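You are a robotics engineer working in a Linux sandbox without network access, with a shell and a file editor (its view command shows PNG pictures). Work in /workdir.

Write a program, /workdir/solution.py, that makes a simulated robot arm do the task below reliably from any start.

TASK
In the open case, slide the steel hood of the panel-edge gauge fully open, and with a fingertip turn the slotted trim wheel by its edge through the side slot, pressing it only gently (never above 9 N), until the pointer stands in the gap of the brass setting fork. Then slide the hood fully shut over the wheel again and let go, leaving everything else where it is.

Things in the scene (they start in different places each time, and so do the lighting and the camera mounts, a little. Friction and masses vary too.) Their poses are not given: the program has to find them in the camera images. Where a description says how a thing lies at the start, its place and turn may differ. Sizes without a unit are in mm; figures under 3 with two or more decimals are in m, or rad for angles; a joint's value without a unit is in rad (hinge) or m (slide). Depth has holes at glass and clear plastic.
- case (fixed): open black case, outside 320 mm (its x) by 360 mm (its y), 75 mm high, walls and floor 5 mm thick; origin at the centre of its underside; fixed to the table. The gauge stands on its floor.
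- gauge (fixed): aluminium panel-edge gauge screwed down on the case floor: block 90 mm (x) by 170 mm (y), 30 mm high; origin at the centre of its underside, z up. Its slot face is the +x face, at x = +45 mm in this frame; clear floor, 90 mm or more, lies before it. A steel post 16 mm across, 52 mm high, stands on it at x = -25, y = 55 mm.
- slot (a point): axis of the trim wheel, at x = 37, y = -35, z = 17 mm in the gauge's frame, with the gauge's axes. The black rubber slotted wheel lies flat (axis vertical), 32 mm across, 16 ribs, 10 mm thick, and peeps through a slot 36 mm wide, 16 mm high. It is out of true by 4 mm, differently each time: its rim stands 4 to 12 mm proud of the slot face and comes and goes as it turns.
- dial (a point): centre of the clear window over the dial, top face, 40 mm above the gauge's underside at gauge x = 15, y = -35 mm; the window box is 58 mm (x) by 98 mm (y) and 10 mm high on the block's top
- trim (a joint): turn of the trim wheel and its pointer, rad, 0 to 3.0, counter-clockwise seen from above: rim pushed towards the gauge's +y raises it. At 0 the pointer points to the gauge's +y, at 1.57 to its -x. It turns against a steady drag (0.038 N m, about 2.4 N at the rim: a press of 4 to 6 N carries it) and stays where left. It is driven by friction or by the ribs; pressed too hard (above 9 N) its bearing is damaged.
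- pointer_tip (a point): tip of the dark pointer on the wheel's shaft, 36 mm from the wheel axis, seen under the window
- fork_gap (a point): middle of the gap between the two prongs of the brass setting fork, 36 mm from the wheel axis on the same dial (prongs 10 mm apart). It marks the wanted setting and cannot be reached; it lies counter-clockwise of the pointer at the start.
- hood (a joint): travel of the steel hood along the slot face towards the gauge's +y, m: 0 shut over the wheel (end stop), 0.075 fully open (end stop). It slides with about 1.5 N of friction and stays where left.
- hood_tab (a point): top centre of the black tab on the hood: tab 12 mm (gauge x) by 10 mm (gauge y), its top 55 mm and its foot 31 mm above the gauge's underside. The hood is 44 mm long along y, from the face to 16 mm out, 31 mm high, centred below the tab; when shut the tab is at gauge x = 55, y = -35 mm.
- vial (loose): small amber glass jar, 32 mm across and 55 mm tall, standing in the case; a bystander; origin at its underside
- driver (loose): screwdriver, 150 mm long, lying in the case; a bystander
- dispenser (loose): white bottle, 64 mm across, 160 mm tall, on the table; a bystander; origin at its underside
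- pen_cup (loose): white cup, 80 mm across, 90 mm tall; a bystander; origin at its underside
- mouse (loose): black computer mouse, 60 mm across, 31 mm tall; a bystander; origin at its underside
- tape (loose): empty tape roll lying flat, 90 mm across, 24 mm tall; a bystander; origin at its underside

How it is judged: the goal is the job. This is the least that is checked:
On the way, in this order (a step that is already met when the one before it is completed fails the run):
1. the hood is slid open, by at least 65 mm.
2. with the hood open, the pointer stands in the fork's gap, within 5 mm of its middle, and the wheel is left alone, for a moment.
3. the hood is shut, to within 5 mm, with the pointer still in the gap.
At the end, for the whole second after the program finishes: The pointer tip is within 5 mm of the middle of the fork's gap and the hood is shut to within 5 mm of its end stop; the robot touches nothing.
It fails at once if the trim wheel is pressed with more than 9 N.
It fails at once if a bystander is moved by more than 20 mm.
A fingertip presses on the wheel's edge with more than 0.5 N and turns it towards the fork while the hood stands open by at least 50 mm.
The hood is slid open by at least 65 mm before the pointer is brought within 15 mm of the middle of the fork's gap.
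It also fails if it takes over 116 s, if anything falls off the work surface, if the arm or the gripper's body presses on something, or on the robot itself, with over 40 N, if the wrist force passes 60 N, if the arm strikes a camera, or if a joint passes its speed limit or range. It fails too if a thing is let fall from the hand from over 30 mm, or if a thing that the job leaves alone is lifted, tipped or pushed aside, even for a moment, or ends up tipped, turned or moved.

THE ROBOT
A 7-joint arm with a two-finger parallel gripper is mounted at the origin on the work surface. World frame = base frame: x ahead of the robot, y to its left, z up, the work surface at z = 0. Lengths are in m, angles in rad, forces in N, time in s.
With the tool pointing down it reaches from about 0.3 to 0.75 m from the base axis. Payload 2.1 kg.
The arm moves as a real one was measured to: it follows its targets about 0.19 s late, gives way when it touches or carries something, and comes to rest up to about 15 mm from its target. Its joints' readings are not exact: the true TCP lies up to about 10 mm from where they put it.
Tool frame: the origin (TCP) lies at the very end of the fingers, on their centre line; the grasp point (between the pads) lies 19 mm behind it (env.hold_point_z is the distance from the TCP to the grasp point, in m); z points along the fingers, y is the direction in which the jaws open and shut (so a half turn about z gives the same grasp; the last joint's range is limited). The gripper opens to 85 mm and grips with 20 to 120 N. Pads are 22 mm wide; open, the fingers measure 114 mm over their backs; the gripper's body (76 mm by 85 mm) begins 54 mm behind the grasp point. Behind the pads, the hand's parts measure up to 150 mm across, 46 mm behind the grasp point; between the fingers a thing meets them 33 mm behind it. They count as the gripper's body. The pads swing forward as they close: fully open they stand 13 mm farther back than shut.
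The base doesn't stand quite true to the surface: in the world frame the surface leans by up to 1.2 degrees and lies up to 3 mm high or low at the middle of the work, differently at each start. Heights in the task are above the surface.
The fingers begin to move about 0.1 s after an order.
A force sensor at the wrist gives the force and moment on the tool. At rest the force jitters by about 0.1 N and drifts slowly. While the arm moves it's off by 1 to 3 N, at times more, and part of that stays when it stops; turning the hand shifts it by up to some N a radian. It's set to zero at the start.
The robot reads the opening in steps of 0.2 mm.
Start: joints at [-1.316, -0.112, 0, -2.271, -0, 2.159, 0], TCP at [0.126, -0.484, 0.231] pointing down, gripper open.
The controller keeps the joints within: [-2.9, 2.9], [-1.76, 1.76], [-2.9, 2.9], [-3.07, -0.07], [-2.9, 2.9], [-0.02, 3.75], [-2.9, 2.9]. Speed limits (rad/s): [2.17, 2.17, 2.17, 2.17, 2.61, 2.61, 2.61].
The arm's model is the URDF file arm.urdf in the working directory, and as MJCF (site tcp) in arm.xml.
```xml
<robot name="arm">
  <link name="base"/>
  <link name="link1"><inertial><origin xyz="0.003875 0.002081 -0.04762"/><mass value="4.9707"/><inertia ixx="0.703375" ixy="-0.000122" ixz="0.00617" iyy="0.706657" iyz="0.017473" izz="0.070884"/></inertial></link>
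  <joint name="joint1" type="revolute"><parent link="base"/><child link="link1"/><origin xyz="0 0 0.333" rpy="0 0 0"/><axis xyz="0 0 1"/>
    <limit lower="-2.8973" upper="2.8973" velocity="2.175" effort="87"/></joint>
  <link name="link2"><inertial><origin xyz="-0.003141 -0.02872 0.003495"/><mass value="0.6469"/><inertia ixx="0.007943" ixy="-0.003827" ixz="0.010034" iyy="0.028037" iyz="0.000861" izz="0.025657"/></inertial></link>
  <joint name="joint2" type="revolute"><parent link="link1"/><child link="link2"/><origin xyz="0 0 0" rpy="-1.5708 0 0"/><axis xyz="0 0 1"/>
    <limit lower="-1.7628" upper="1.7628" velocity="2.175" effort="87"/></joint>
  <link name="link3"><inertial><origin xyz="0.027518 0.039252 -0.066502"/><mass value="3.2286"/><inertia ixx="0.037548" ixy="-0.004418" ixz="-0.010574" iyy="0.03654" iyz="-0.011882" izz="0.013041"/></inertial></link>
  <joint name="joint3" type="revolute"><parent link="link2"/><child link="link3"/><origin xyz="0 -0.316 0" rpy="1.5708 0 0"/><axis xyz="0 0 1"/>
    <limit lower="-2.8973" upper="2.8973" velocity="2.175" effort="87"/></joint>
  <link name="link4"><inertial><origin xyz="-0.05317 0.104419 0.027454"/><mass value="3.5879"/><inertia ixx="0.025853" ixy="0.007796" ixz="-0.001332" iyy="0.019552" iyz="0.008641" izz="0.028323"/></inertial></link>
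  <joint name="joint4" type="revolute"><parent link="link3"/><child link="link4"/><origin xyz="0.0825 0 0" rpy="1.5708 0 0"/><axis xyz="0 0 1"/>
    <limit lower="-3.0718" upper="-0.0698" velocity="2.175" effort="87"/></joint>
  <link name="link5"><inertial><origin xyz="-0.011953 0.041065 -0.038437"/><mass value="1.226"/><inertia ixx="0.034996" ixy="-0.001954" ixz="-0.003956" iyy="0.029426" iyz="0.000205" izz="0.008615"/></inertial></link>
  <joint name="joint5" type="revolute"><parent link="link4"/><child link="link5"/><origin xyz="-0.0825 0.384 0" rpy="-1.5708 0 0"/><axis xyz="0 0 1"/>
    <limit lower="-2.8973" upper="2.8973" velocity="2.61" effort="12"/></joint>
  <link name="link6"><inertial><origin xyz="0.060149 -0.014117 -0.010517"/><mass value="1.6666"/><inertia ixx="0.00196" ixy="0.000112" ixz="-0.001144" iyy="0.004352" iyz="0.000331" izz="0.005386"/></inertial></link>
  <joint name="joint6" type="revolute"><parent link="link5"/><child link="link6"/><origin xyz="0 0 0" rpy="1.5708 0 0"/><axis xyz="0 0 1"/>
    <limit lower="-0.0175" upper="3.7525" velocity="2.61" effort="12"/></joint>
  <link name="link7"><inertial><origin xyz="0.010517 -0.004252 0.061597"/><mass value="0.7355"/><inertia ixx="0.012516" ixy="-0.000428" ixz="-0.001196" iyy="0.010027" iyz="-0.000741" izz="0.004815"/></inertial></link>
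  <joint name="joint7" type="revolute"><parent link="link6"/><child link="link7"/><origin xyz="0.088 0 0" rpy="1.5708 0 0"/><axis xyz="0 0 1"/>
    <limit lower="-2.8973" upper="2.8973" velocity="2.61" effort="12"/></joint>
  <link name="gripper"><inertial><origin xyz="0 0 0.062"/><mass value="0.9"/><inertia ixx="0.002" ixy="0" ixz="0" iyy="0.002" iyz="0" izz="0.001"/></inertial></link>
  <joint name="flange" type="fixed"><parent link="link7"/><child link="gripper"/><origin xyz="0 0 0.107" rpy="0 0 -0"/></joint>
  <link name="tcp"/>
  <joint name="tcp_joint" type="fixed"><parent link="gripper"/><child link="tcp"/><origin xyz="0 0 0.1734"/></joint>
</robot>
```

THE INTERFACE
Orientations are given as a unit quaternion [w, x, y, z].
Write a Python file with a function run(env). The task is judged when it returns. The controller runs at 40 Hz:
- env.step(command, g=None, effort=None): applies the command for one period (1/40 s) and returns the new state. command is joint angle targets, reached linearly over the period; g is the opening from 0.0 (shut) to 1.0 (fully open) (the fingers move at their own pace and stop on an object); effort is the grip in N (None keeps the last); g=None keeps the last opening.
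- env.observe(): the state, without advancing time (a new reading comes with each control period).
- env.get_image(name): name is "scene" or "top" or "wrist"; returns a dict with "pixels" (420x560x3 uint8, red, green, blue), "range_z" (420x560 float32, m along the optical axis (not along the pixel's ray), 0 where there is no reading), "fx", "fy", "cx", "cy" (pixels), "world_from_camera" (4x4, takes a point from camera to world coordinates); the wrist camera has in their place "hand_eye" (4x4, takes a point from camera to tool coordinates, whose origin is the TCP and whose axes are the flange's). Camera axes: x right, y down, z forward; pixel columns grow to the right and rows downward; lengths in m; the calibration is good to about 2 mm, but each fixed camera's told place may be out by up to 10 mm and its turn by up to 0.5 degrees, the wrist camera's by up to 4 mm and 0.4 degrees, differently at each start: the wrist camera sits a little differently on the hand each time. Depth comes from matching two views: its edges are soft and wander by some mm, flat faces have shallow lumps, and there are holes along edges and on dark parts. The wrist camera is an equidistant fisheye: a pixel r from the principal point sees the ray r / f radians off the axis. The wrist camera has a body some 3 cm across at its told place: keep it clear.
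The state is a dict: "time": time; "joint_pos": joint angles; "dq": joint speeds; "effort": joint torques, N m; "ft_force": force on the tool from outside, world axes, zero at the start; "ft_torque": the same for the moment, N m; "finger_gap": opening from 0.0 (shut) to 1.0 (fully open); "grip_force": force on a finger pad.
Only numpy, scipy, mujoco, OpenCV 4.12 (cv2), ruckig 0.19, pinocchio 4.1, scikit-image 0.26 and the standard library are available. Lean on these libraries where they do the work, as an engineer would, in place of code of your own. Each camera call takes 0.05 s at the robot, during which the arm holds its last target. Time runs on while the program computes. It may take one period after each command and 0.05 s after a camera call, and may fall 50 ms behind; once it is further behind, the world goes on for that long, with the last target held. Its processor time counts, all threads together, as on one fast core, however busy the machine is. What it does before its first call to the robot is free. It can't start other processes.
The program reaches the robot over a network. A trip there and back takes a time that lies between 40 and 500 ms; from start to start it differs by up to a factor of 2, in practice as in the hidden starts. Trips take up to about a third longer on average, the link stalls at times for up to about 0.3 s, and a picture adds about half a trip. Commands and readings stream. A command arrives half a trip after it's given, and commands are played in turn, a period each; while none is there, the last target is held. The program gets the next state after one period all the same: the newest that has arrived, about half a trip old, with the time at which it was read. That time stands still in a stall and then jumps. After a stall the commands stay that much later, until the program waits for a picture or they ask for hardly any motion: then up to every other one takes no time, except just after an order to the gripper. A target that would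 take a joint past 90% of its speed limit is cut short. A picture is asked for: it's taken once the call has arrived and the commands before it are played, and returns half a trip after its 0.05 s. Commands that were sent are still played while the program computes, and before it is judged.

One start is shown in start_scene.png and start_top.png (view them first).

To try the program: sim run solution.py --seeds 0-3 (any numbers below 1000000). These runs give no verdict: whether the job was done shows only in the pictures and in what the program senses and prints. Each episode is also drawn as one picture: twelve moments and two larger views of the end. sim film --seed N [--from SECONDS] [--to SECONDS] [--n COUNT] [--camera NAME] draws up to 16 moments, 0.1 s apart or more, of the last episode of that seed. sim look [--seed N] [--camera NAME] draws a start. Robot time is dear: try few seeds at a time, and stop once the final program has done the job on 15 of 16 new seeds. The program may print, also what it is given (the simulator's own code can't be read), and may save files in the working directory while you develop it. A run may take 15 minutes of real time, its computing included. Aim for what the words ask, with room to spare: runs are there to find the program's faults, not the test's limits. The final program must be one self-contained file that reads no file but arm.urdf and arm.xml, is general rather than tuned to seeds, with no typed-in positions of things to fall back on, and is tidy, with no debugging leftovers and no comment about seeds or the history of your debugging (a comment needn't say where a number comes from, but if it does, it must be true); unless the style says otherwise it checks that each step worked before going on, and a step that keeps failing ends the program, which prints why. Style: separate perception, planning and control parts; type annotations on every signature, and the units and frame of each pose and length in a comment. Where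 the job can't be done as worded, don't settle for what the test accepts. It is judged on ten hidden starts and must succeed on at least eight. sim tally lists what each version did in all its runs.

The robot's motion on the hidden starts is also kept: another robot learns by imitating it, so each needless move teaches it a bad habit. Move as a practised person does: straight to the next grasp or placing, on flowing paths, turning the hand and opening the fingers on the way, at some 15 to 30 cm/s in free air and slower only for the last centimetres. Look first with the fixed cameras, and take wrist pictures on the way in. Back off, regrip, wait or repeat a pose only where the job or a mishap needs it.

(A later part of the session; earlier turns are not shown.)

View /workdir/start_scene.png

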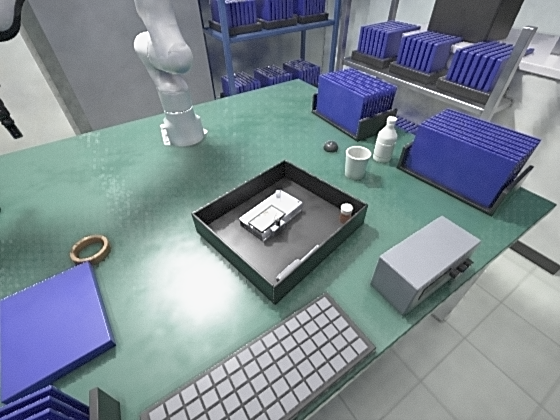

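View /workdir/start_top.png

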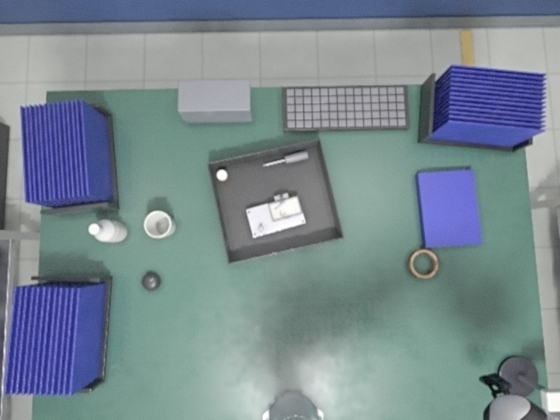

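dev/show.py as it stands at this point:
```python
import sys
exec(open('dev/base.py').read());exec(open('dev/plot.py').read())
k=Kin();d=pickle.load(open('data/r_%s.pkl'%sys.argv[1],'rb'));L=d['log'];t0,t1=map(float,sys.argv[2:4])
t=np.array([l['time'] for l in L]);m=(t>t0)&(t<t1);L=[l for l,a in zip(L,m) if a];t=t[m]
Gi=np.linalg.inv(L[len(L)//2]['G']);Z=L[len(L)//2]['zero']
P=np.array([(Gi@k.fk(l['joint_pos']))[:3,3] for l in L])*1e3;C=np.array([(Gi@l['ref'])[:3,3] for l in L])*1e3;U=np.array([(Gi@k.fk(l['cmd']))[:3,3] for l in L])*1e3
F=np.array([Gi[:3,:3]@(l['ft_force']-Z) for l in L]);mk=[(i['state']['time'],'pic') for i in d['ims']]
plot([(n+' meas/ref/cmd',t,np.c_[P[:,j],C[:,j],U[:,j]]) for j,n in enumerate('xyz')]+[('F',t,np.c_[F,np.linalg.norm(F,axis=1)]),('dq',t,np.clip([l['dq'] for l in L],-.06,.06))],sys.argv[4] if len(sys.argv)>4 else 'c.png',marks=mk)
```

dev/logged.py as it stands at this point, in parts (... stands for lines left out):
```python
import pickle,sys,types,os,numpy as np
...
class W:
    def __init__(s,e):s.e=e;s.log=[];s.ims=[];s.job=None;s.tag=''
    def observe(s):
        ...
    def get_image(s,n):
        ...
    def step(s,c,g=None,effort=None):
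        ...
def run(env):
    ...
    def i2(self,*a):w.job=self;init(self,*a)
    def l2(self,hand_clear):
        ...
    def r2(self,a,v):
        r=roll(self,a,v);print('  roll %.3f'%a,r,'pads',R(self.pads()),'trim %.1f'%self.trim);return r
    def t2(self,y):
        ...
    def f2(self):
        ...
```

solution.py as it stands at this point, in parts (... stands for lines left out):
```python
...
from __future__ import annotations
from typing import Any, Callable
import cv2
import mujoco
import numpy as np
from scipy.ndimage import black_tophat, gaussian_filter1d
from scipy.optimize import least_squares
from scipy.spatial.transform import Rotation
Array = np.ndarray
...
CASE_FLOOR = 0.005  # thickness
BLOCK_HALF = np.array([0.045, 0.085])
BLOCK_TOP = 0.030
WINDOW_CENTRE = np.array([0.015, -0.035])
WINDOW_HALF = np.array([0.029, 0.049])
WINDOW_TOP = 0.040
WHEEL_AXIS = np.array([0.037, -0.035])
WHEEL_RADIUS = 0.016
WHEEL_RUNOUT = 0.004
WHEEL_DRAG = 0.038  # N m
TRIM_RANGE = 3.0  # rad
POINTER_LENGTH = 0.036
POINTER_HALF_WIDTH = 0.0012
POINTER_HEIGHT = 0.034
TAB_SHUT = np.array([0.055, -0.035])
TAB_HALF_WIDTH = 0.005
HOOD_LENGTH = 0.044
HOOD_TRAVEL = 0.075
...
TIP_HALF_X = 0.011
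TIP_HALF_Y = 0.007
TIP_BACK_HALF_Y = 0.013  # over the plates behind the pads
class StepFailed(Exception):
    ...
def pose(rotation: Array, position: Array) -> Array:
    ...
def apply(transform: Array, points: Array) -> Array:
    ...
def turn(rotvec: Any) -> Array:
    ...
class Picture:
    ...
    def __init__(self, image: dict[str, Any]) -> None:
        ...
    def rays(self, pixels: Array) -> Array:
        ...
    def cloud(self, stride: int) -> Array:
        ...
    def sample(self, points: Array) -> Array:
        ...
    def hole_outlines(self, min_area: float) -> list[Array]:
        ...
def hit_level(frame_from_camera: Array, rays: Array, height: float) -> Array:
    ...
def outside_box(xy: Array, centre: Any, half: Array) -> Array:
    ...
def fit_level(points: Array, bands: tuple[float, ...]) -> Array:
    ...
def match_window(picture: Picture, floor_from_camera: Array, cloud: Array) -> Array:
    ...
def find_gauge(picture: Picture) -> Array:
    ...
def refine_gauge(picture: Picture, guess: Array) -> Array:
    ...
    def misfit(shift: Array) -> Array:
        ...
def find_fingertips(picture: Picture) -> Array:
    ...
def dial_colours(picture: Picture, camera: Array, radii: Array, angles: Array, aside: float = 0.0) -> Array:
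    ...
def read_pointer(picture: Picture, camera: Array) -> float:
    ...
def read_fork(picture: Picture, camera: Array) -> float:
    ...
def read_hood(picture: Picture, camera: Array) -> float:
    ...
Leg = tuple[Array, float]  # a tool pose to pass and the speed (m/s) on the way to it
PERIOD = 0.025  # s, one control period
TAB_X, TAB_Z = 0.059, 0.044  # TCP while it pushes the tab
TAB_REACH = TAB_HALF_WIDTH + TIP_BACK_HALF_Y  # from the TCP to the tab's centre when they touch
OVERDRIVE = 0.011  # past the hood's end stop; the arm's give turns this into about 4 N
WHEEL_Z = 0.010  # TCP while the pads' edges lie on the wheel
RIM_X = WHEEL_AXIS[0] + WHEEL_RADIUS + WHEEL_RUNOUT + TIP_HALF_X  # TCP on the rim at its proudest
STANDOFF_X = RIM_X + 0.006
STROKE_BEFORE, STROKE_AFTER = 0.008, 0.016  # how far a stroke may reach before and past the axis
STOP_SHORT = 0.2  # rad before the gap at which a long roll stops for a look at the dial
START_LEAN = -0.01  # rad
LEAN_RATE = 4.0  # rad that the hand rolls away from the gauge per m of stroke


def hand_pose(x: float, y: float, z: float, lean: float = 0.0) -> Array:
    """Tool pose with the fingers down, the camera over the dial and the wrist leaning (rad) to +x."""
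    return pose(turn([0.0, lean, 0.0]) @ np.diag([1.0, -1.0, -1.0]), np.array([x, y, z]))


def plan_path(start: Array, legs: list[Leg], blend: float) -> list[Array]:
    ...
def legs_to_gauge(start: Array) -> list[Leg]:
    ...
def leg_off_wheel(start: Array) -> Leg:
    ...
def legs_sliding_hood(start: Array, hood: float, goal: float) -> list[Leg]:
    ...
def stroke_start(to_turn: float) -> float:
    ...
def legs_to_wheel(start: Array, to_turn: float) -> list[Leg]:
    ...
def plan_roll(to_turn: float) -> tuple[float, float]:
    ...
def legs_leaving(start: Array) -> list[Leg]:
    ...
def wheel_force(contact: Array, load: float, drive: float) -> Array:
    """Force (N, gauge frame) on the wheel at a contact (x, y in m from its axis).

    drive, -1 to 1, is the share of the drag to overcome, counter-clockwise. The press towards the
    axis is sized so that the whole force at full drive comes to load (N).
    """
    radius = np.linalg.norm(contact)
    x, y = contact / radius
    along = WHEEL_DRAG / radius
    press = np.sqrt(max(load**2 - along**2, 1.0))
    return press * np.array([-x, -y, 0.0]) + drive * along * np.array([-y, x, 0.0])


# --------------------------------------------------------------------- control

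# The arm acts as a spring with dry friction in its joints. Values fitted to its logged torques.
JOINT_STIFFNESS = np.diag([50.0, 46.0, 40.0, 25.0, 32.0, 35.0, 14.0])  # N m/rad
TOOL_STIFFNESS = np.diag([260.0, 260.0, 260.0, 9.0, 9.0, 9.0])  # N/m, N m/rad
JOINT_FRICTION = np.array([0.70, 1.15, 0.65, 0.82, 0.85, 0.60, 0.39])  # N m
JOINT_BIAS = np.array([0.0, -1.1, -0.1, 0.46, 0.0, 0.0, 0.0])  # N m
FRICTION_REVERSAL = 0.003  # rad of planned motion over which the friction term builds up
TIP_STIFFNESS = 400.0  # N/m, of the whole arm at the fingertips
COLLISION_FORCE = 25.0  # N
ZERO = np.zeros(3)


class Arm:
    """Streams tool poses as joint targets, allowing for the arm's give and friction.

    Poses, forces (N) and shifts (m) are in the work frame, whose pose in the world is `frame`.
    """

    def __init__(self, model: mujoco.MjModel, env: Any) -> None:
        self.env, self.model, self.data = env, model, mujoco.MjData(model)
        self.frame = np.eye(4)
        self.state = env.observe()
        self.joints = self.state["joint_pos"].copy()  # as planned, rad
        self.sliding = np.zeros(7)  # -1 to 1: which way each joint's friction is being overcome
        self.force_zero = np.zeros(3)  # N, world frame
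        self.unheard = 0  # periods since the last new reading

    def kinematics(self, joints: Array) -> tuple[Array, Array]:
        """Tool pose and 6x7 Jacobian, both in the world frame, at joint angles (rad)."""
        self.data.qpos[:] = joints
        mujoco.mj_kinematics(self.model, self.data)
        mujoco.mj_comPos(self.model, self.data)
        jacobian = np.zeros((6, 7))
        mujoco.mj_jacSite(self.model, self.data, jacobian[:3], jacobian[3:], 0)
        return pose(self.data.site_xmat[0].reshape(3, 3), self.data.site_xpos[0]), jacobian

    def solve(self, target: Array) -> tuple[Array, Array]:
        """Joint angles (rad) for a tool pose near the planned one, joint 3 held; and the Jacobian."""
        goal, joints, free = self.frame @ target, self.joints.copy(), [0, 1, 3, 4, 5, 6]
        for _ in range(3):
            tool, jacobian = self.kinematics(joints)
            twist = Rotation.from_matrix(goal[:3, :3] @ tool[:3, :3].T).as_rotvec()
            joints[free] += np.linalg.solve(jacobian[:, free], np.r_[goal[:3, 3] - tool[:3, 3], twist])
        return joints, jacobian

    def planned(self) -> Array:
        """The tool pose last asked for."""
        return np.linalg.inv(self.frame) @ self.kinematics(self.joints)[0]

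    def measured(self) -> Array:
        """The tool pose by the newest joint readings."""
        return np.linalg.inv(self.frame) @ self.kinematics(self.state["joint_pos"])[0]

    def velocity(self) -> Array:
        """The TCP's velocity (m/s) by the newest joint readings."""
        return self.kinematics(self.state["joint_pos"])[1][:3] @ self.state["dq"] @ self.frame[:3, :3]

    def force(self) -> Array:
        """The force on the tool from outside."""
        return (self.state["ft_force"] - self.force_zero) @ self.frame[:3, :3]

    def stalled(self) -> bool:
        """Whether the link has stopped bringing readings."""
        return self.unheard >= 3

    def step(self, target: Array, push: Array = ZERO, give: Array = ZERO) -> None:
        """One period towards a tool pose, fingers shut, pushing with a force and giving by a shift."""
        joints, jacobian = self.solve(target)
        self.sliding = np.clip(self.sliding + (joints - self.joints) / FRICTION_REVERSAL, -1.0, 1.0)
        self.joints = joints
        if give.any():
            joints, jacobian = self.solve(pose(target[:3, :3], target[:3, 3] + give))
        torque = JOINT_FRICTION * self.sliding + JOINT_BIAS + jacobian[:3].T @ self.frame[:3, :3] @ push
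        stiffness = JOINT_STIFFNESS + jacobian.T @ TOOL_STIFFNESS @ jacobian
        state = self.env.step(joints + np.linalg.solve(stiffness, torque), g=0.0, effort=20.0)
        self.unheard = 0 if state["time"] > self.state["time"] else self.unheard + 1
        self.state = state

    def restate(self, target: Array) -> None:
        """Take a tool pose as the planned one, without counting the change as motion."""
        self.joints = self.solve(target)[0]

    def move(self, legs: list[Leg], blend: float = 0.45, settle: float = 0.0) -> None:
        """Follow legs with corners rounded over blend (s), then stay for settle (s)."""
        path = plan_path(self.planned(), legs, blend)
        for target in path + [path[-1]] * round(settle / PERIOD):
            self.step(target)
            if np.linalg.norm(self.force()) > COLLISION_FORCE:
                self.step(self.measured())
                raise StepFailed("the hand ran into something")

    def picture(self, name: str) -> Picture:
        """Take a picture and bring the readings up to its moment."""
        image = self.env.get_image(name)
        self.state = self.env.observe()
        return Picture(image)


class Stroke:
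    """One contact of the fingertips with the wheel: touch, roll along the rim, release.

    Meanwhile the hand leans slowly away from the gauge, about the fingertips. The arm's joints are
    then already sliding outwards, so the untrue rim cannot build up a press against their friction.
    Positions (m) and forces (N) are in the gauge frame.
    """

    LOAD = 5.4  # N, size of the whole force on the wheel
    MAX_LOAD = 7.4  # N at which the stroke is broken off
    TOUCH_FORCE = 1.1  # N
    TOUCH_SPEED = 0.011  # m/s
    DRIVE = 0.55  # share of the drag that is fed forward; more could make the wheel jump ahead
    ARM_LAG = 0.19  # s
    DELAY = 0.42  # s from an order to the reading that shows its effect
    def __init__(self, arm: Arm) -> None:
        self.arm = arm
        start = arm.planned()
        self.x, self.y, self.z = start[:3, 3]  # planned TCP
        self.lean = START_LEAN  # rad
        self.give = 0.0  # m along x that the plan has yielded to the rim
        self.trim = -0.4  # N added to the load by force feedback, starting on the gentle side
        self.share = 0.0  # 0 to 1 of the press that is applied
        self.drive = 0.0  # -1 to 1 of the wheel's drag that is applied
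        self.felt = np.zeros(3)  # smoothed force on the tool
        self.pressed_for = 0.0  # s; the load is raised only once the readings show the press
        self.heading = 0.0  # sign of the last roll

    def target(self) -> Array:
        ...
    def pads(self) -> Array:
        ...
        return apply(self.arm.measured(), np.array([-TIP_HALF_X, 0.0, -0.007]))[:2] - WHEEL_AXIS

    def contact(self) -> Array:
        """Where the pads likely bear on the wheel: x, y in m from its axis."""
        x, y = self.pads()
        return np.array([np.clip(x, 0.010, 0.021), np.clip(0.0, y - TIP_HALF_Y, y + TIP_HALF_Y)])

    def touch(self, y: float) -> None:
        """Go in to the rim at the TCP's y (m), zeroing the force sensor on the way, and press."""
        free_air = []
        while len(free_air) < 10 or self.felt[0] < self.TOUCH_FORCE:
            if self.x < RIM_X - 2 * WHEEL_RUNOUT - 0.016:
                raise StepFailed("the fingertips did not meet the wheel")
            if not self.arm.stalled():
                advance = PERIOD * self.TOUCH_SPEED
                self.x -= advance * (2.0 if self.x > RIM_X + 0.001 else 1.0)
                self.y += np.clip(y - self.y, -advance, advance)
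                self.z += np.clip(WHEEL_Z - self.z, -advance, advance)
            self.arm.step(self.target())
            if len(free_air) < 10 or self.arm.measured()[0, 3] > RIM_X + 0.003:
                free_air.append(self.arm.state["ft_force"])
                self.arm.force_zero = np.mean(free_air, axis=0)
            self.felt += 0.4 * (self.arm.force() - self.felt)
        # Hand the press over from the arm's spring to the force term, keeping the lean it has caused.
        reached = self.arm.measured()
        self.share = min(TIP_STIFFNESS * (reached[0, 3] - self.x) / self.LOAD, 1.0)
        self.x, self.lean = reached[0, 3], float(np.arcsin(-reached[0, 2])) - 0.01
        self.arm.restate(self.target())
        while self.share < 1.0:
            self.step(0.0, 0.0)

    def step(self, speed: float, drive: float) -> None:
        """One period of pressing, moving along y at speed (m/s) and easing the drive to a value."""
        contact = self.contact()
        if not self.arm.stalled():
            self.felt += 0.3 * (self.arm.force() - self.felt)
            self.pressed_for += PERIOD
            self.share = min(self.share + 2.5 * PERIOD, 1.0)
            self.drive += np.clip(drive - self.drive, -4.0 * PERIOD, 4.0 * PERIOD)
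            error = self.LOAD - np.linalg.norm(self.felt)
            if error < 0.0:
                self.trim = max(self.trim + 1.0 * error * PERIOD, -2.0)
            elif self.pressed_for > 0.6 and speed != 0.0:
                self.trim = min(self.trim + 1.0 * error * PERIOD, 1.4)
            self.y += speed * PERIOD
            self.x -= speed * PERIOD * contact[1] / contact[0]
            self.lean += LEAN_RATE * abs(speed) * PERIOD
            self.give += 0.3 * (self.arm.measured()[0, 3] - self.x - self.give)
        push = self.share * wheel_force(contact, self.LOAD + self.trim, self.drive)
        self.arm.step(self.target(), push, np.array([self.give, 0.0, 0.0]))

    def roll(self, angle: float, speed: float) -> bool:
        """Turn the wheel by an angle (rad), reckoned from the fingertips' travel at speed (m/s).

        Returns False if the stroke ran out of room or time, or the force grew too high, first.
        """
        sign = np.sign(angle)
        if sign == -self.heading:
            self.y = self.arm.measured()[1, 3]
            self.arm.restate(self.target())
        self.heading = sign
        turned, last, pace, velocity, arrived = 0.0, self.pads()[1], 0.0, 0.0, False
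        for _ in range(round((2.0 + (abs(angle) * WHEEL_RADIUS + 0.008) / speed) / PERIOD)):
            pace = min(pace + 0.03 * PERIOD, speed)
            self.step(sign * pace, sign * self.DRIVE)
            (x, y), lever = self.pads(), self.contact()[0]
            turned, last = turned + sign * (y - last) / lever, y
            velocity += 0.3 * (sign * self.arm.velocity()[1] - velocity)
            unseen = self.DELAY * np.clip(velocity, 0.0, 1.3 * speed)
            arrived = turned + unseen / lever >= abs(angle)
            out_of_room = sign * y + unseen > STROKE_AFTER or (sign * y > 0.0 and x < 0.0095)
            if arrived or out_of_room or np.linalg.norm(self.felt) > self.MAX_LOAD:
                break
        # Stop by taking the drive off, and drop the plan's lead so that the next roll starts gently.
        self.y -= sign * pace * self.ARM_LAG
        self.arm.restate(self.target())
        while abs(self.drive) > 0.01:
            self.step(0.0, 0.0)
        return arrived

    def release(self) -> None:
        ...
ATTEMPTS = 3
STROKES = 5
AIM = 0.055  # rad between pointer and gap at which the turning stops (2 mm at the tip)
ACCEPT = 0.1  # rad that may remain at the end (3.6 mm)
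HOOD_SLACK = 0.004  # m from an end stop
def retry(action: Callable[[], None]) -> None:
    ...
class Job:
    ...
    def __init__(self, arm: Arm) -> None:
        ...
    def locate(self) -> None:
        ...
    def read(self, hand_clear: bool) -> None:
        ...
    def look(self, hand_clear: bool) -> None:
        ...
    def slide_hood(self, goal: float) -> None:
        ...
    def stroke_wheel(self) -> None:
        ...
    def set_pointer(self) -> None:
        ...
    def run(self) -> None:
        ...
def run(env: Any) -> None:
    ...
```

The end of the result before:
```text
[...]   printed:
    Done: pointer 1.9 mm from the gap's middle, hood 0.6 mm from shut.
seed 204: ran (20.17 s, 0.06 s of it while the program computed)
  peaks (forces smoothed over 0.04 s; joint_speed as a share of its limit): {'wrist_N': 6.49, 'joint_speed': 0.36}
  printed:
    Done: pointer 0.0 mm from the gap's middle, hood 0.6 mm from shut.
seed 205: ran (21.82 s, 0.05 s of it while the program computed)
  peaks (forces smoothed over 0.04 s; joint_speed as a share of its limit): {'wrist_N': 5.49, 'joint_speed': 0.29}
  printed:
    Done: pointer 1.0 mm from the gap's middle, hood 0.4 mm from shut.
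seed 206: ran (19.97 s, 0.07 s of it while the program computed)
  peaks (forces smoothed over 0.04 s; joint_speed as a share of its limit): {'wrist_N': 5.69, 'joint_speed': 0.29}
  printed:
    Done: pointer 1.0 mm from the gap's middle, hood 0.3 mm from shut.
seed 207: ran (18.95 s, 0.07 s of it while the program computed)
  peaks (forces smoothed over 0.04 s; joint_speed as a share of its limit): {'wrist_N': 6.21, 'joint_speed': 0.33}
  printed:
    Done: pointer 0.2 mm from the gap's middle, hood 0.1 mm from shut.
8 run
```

```bash
cd /workdir; sim run solution.py --seeds 208-215 | grep -v drawn; sim tally solution.py; python - <<'E'
import cv2,glob,numpy as np
T=[]
for s in range(200,216):
    im=cv2.imread(sorted(glob.glob('pics/film_*_%d.png'%s))[-1]);T.append(cv2.resize(im[800:930,215:375],None,fx=2.5,fy=2.5,interpolation=cv2.INTER_CUBIC))
cv2.imwrite('a.png',np.vstack([np.hstack(T[i:i+4]) for i in range(0,16,4)]))
cv2.imwrite('b.png',cv2.imread(sorted(glob.glob('pics/film_*_203.png'))[-1]))
E
```

View /workdir/a.png

View /workdir/b.png

```text
seed 208: ran (22.51 s, 0.07 s of it while the program computed)
  peaks (forces smoothed over 0.04 s; joint_speed as a share of its limit): {'wrist_N': 6.18, 'joint_speed': 0.34}
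  printed:
    Done: pointer 1.7 mm from the gap's middle, hood 0.2 mm from shut.
seed 209: ran (19.82 s, 0.07 s of it while the program computed)
  peaks (forces smoothed over 0.04 s; joint_speed as a share of its limit): {'wrist_N': 6.21, 'joint_speed': 0.33}
  printed:
    Done: pointer 0.3 mm from the gap's middle, hood 0.0 mm from shut.
seed 210: ran (24.45 s, 0.05 s of it while the program computed)
  peaks (forces smoothed over 0.04 s; joint_speed as a share of its limit): {'wrist_N': 5.72, 'joint_speed': 0.3}
  printed:
    Done: pointer 1.3 mm from the gap's middle, hood 0.3 mm from shut.
seed 211: ran (20.85 s, 0.07 s of it while the program computed)
  peaks (forces smoothed over 0.04 s; joint_speed as a share of its limit): {'wrist_N': 5.98, 'joint_speed': 0.3}
  printed:
    Done: pointer 0.4 mm from the gap's middle, hood 0.1 mm from shut.
seed 212: ran (19.25 s, 0.06 s of it while the program computed)
  peaks (forces smoothed over 0.04 s; joint_speed as a share of its limit): {'wrist_N': 6.24, 'joint_speed': 0.31}
  printed:
    Done: pointer 0.4 mm from the gap's middle, hood 0.5 mm from shut.
seed 213: ran (23.76 s, 0.07 s of it while the program computed)
  peaks (forces smoothed over 0.04 s; joint_speed as a share of its limit): {'wrist_N': 6.99, 'joint_speed': 0.31}
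  printed:
    Done: pointer 1.3 mm from the gap's middle, hood 0.4 mm from shut.
seed 214: ran (21.88 s, 0.07 s of it while the program computed)
  peaks (forces smoothed over 0.04 s; joint_speed as a share of its limit): {'wrist_N': 8.58, 'joint_speed': 0.29}
  printed:
    Done: pointer 0.8 mm from the gap's middle, hood 0.2 mm from shut.
seed 215: ran (20.85 s, 0.06 s of it while the program computed)
  peaks (forces smoothed over 0.04 s; joint_speed as a share of its limit): {'wrist_N': 5.5, 'joint_speed': 0.28}
  printed:
    Done: pointer 1.3 mm from the gap's middle, hood 0.8 mm from shut.
8 run
version 1, dev/probe0.py: 6 runs, on seeds 0-5; peak wrist force 0 N, highest fall 0 mm, largest shift of a thing to be left alone 0 mm
version 2, dev/probe1.py: 3 runs, on seeds 0-2; peak wrist force 2 N, highest fall 0 mm, largest shift of a thing to be left alone 0 mm
version 3, dev/logged.py: 1 runs, on seeds 2; peak wrist force 7 N, highest fall 0 mm, largest shift of a thing to be left alone 0 mm
version 4, dev/logged.py: 4 runs, on seeds 0-3; peak wrist force 10 N, highest fall 0 mm, largest shift of a thing to be left alone 0 mm
version 5, dev/logged.py: 4 runs, on seeds 0-3; peak wrist force 7 N, highest fall 0 mm, largest shift of a thing to be left alone 0 mm
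version 6, dev/logged.py: 11 runs, on seeds 3-9,102-103; peak wrist force 8 N, highest fall 0 mm, largest shift of a thing to be left alone 0 mm
version 7, dev/stress.py: 2 runs, on seeds 10-11; peak wrist force 6 N, highest fall 0 mm, largest shift of a thing to be left alone 0 mm
version 8, dev/stress.py: 2 runs, on seeds 10-11; peak wrist force 6 N, highest fall 0 mm, largest shift of a thing to be left alone 0 mm
version 9, solution.py: 8 runs, on seeds 100-107; peak wrist force 7 N, highest fall 0 mm, largest shift of a thing to be left alone 0 mm
version 10, solution.py as it stands: 16 runs, on seeds 200-215; peak wrist force 9 N, highest fall 0 mm, largest shift of a thing to be left alone 0 mm
```

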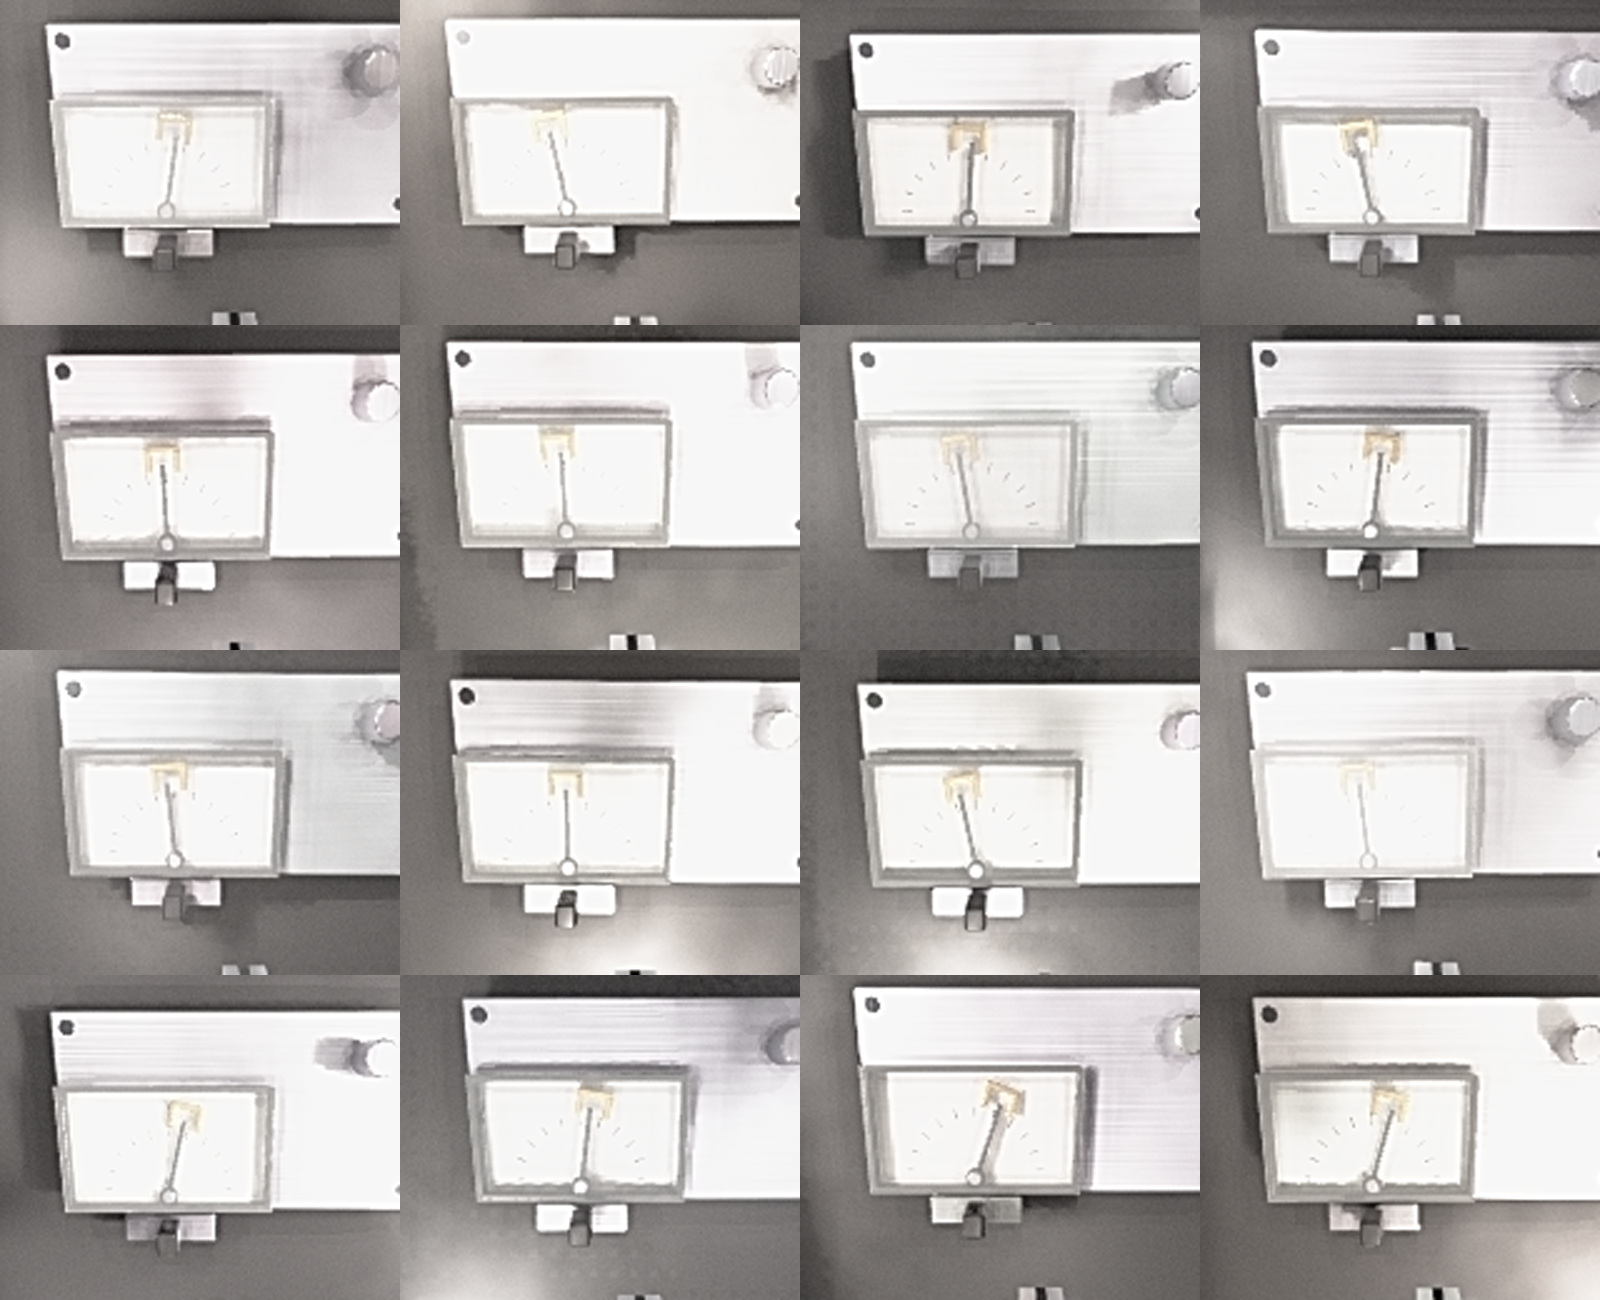

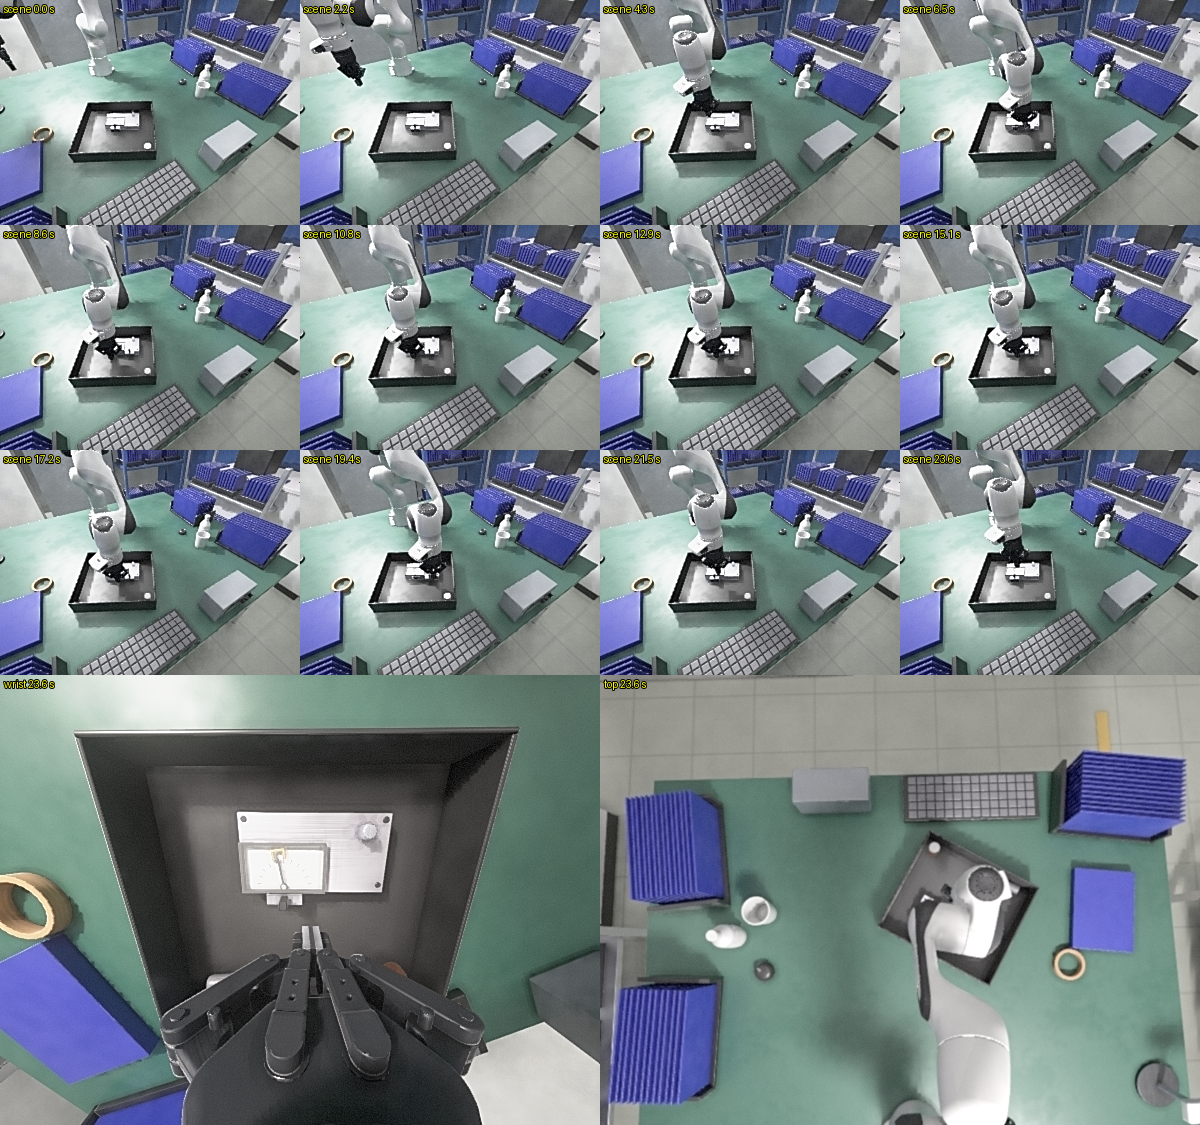

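```bash
cd /workdir; ls data/r_* > /tmp/before; sim run dev/logged.py --seeds 214; N=$(ls data/r_* | grep -vFf /tmp/before | sed 's/[^0-9]//g'); python dev/show.py $N 3 22
```

View /workdir/c.png

```text
seed 214: ran (21.93 s, 0.12 s of it while the program computed)
  peaks (forces smoothed over 0.04 s; joint_speed as a share of its limit): {'wrist_N': 8.58, 'joint_speed': 0.29}
  printed:
    t=3.5 turn 0.900 hood -0.1 at [ 51.1 -61.8  89. ] shift [ 8.1 -5.4  9.2] [-1.1  0.3  0. ] 
    t=7.2 turn 0.926 hood 75.2 at [ 70.4 -49.6   9.2] shift [ 1.3  2.  -0.3]  
      touch t=8.9 [13.2 -8.8] share 1.00
      roll 0.726 False pads [13.3 -6.9] trim 0.0
    t=10.7 turn 0.739 F [ 4.8 -3.1 -5.3]  
      peak wheel 8.6
      touch t=13.0 [14.1 -7.5] share 1.00
      roll 0.539 True pads [14.5 -2.1] trim -0.1
    t=15.1 turn 0.174 F [ 3.5 -1.2 -2.3]  
      roll 0.157 True pads [13.9  2.2] trim 0.4
    t=16.1 turn 0.047 F [ 3.5 -0.9 -1.6]  
      peak wheel 7.0
    t=20.5 turn 0.022 hood -0.2 at [ 65.1  -9.2 116.6] shift [-1.1 -1.5  0.4]  
    Done: pointer 0.8 mm from the gap's middle, hood 0.2 mm from shut.
    key 489190 gauge [ 0.46 -0.12] yaw 0.34
seed 214 drawn, picture: /workdir/pics/film_58_214.png
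1 run
```

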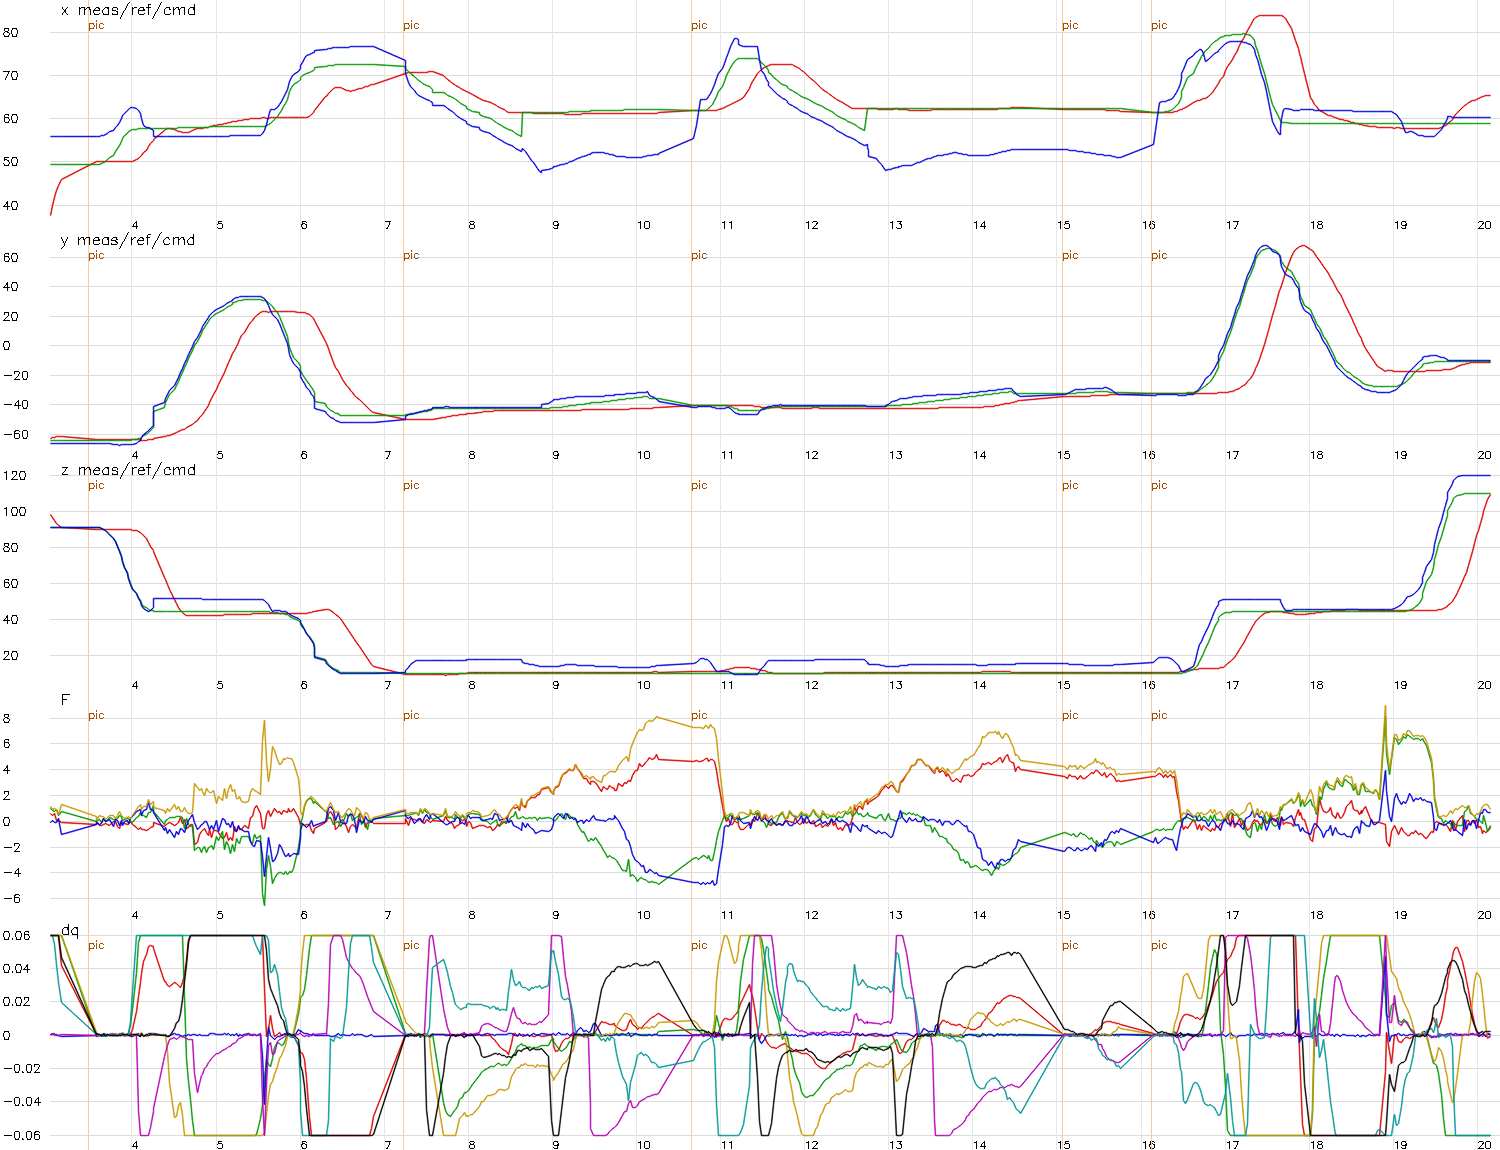

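```bash
cd /workdir; cp solution.py dev/v10.py; python - <<'E'
exec(open('dev/ed.py').read())
rep("LEAN_RATE = 4.0  # rad that the hand rolls away from the gauge per m of stroke\n","")
rep("MAX_LOAD = 7.4","MAX_LOAD = 7.0")
rep("ZERO = np.zeros(3)\n","SHOULDER, ELBOW = 1, 3  # joint indices; both turn positively as the arm reaches out\nZERO = np.zeros(3)\n")
rep('''    ARM_LAG = 0.19  # s
''','''    SHOULDER_RATE = 2.2  # rad per m of stroke that the lean should keep the shoulder turning
    ARM_LAG = 0.19  # s
''')
rep('''        self.give = 0.0  # m along''','''        self.lean_rate = 0.0  # rad per m of stroke
        self.give = 0.0  # m along''')
rep('''    def restate(self, target''','''    def yield_outwards(self) -> None:
        """Shift the shoulder's and the elbow's friction terms, together, towards reaching out."""
        both = [SHOULDER, ELBOW]
        self.sliding[both] = np.minimum(self.sliding[both] + 8.0 * PERIOD, 1.0)

    def restate(self, target''')
rep('''    def touch(self, y''','''    def choose_lean_rate(self, sign: float) -> float:
        """The lean (rad per m of stroke) that keeps the arm reaching out as it strokes along sign * y."""
        small = 0.001
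        here, stroked, leant = (self.arm.solve(hand_pose(self.x, self.y + dy, self.z, self.lean + dlean))[0][SHOULDER]
                                for dy, dlean in ((0.0, 0.0), (sign * small, 0.0), (0.0, small)))
        return float(np.clip((self.SHOULDER_RATE * small - (stroked - here)) / (leant - here), 3.5, 7.5))

    def touch(self, y''')
rep("self.lean += LEAN_RATE * abs(speed) * PERIOD\n","self.lean += self.lean_rate * abs(speed) * PERIOD\n            if speed != 0.0:\n                self.arm.yield_outwards()\n")
rep("        self.heading = sign\n","        self.heading, self.lean_rate = sign, self.choose_lean_rate(sign)\n")
rep('''            if arrived or out_of_room or np.linalg.norm(self.felt) > self.MAX_LOAD:
                break
''','''            if np.linalg.norm(self.felt) > self.MAX_LOAD:
                self.trim = -2.0
                break
            if arrived or out_of_room:
                break
''')
rep('''        here, stroked, leant = (self.arm.solve(hand_pose(self.x, self.y + dy, self.z, self.lean + dlean))[0][SHOULDER]
                                for dy, dlean in ((0.0, 0.0), (sign * small, 0.0), (0.0, small)))
''','''        targets = [self.target(), hand_pose(self.x, self.y + sign * small, self.z, self.lean),
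                   hand_pose(self.x, self.y, self.z, self.lean + small)]
        here, stroked, leant = (self.arm.solve(target)[0][SHOULDER] for target in targets)
''')
rep("        small = 0.001\n","        small = 0.001  # m or rad\n")
save()
E
sed -i "s/'trim %.1f'%self.trim/'trim %.1f rate %.1f'%(self.trim,self.lean_rate)/" dev/logged.py
sim run dev/logged.py --seeds 214,213,3,5 | grep -v drawn; python dev/show.py 489190 8 16
```

View /workdir/c.png

```text
seed 214: ran (18.37 s, 0.12 s of it while the program computed)
  peaks (forces smoothed over 0.04 s; joint_speed as a share of its limit): {'wrist_N': 6.71, 'joint_speed': 0.29}
  printed:
    t=3.5 turn 0.900 hood -0.1 at [ 51.1 -61.8  89. ] shift [ 8.1 -5.4  9.2] [-1.1  0.3  0. ] 
    t=7.2 turn 0.926 hood 75.2 at [ 70.4 -49.6   9.2] shift [ 1.3  2.  -0.3]  
      touch t=8.9 [13.2 -8.8] share 1.00
      roll 0.726 True pads [14.5 -0.1] trim 0.3 rate 7.5
    t=11.4 turn 0.119 F [ 2.9 -1.3  0.3]  
      roll 0.107 True pads [13.5  3.8] trim 1.2 rate 7.5
    t=12.5 turn 0.011 F [ 3.9 -0.8  0.2]  
      peak wheel 6.4
    t=16.9 turn -0.012 hood -0.4 at [ 65.3  -9.5 116.8] shift [-1.2 -1.3  0.3]  
    Done: pointer 0.4 mm from the gap's middle, hood 0.4 mm from shut.
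    key 489190 gauge [ 0.46 -0.12] yaw 0.35
seed 213: ran (20.27 s, 0.07 s of it while the program computed)
  peaks (forces smoothed over 0.04 s; joint_speed as a share of its limit): {'wrist_N': 6.62, 'joint_speed': 0.31}
  printed:
    t=3.9 turn 1.174 hood 0.8 at [ 55.5 -50.8  97. ] shift [  3.2 -18.    1.1] [1.4 0.8 0. ] 
    t=7.8 turn 1.180 hood 74.8 at [ 70.6 -51.5   8.8] shift [1.4 3.  0.2]  
      touch t=9.3 [ 14.6 -10.3] share 1.00
      roll 0.980 True pads [15.8  3.6] trim 0.4 rate 7.5
    t=12.5 turn 0.162 F [ 3.3 -0.6  0.6]  
      roll 0.145 True pads [14.9  6.9] trim 1.4 rate 7.5
    t=14.3 turn -0.016 F [ 4.8 -1.   0.5]  
      peak wheel 5.8
    t=18.8 turn -0.024 hood -0.2 at [ 63.8 -11.9 117.1] shift [-1.8 -2.1  0. ]  
    Done: pointer 0.8 mm from the gap's middle, hood 0.2 mm from shut.
    key 505451 gauge [ 0.45 -0.04] yaw 0.59
seed 3: ran (19.52 s, 0.11 s of it while the program computed)
  peaks (forces smoothed over 0.04 s; joint_speed as a share of its limit): {'wrist_N': 5.94, 'joint_speed': 0.28}
  printed:
    t=3.7 turn 1.465 hood 0.4 at [ 58.6 -61.8  97.9] shift [ 1.8 -4.5 -0.2] [-0.6  1.5  0. ] 
    t=7.5 turn 1.458 hood 75.1 at [ 70.7 -53.    9.1] shift [0.8 3.5 0.1]  
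      touch t=9.2 [ 12.3 -10.7] share 1.00
      roll 1.258 True pads [13.   4.5] trim 0.3 rate 7.5
    t=11.9 turn 0.449 F [ 3.4 -1.  -0.1]  
      roll 0.404 True pads [11.9  8.7] trim 1.4 rate 5.7
    t=13.7 turn 0.028 F [4.5 0.2 0.5]  
      peak wheel 6.1
    t=18.1 turn 0.036 hood -0.2 at [ 64.3  -8.7 116.4] shift [-1.  -2.3  0.8]  
    Done: pointer 1.3 mm from the gap's middle, hood 0.2 mm from shut.
    key 483248 gauge [ 0.56 -0.17] yaw 0.13
seed 5: ran (17.81 s, 0.06 s of it while the program computed)
  peaks (forces smoothed over 0.04 s; joint_speed as a share of its limit): {'wrist_N': 7.78, 'joint_speed': 0.33}
  printed:
    t=3.9 turn 0.914 hood 1.0 at [ 51.3 -63.8  98.5] shift [ 7.7 -4.  -0.3] [-2.6  0.1  0. ] 
    t=7.8 turn 0.915 hood 75.7 at [ 75.5 -49.8   8.5] shift [-2.8  2.2 -0.1]  
      touch t=9.6 [14.3 -8.4] share 1.00
      roll 0.715 True pads [14.  -0.4] trim -1.0 rate 6.2
    t=12.0 turn 0.004 F [ 2.4 -2.2  0.9]  
      peak wheel 6.8
    t=16.4 turn -0.001 hood -0.2 at [ 59.7  -4.4 116.1] shift [ 2.7 -2.6  1. ]  
    Done: pointer 0.0 mm from the gap's middle, hood 0.2 mm from shut.
    key 492520 gauge [0.44 0.04] yaw -0.42
4 run
```

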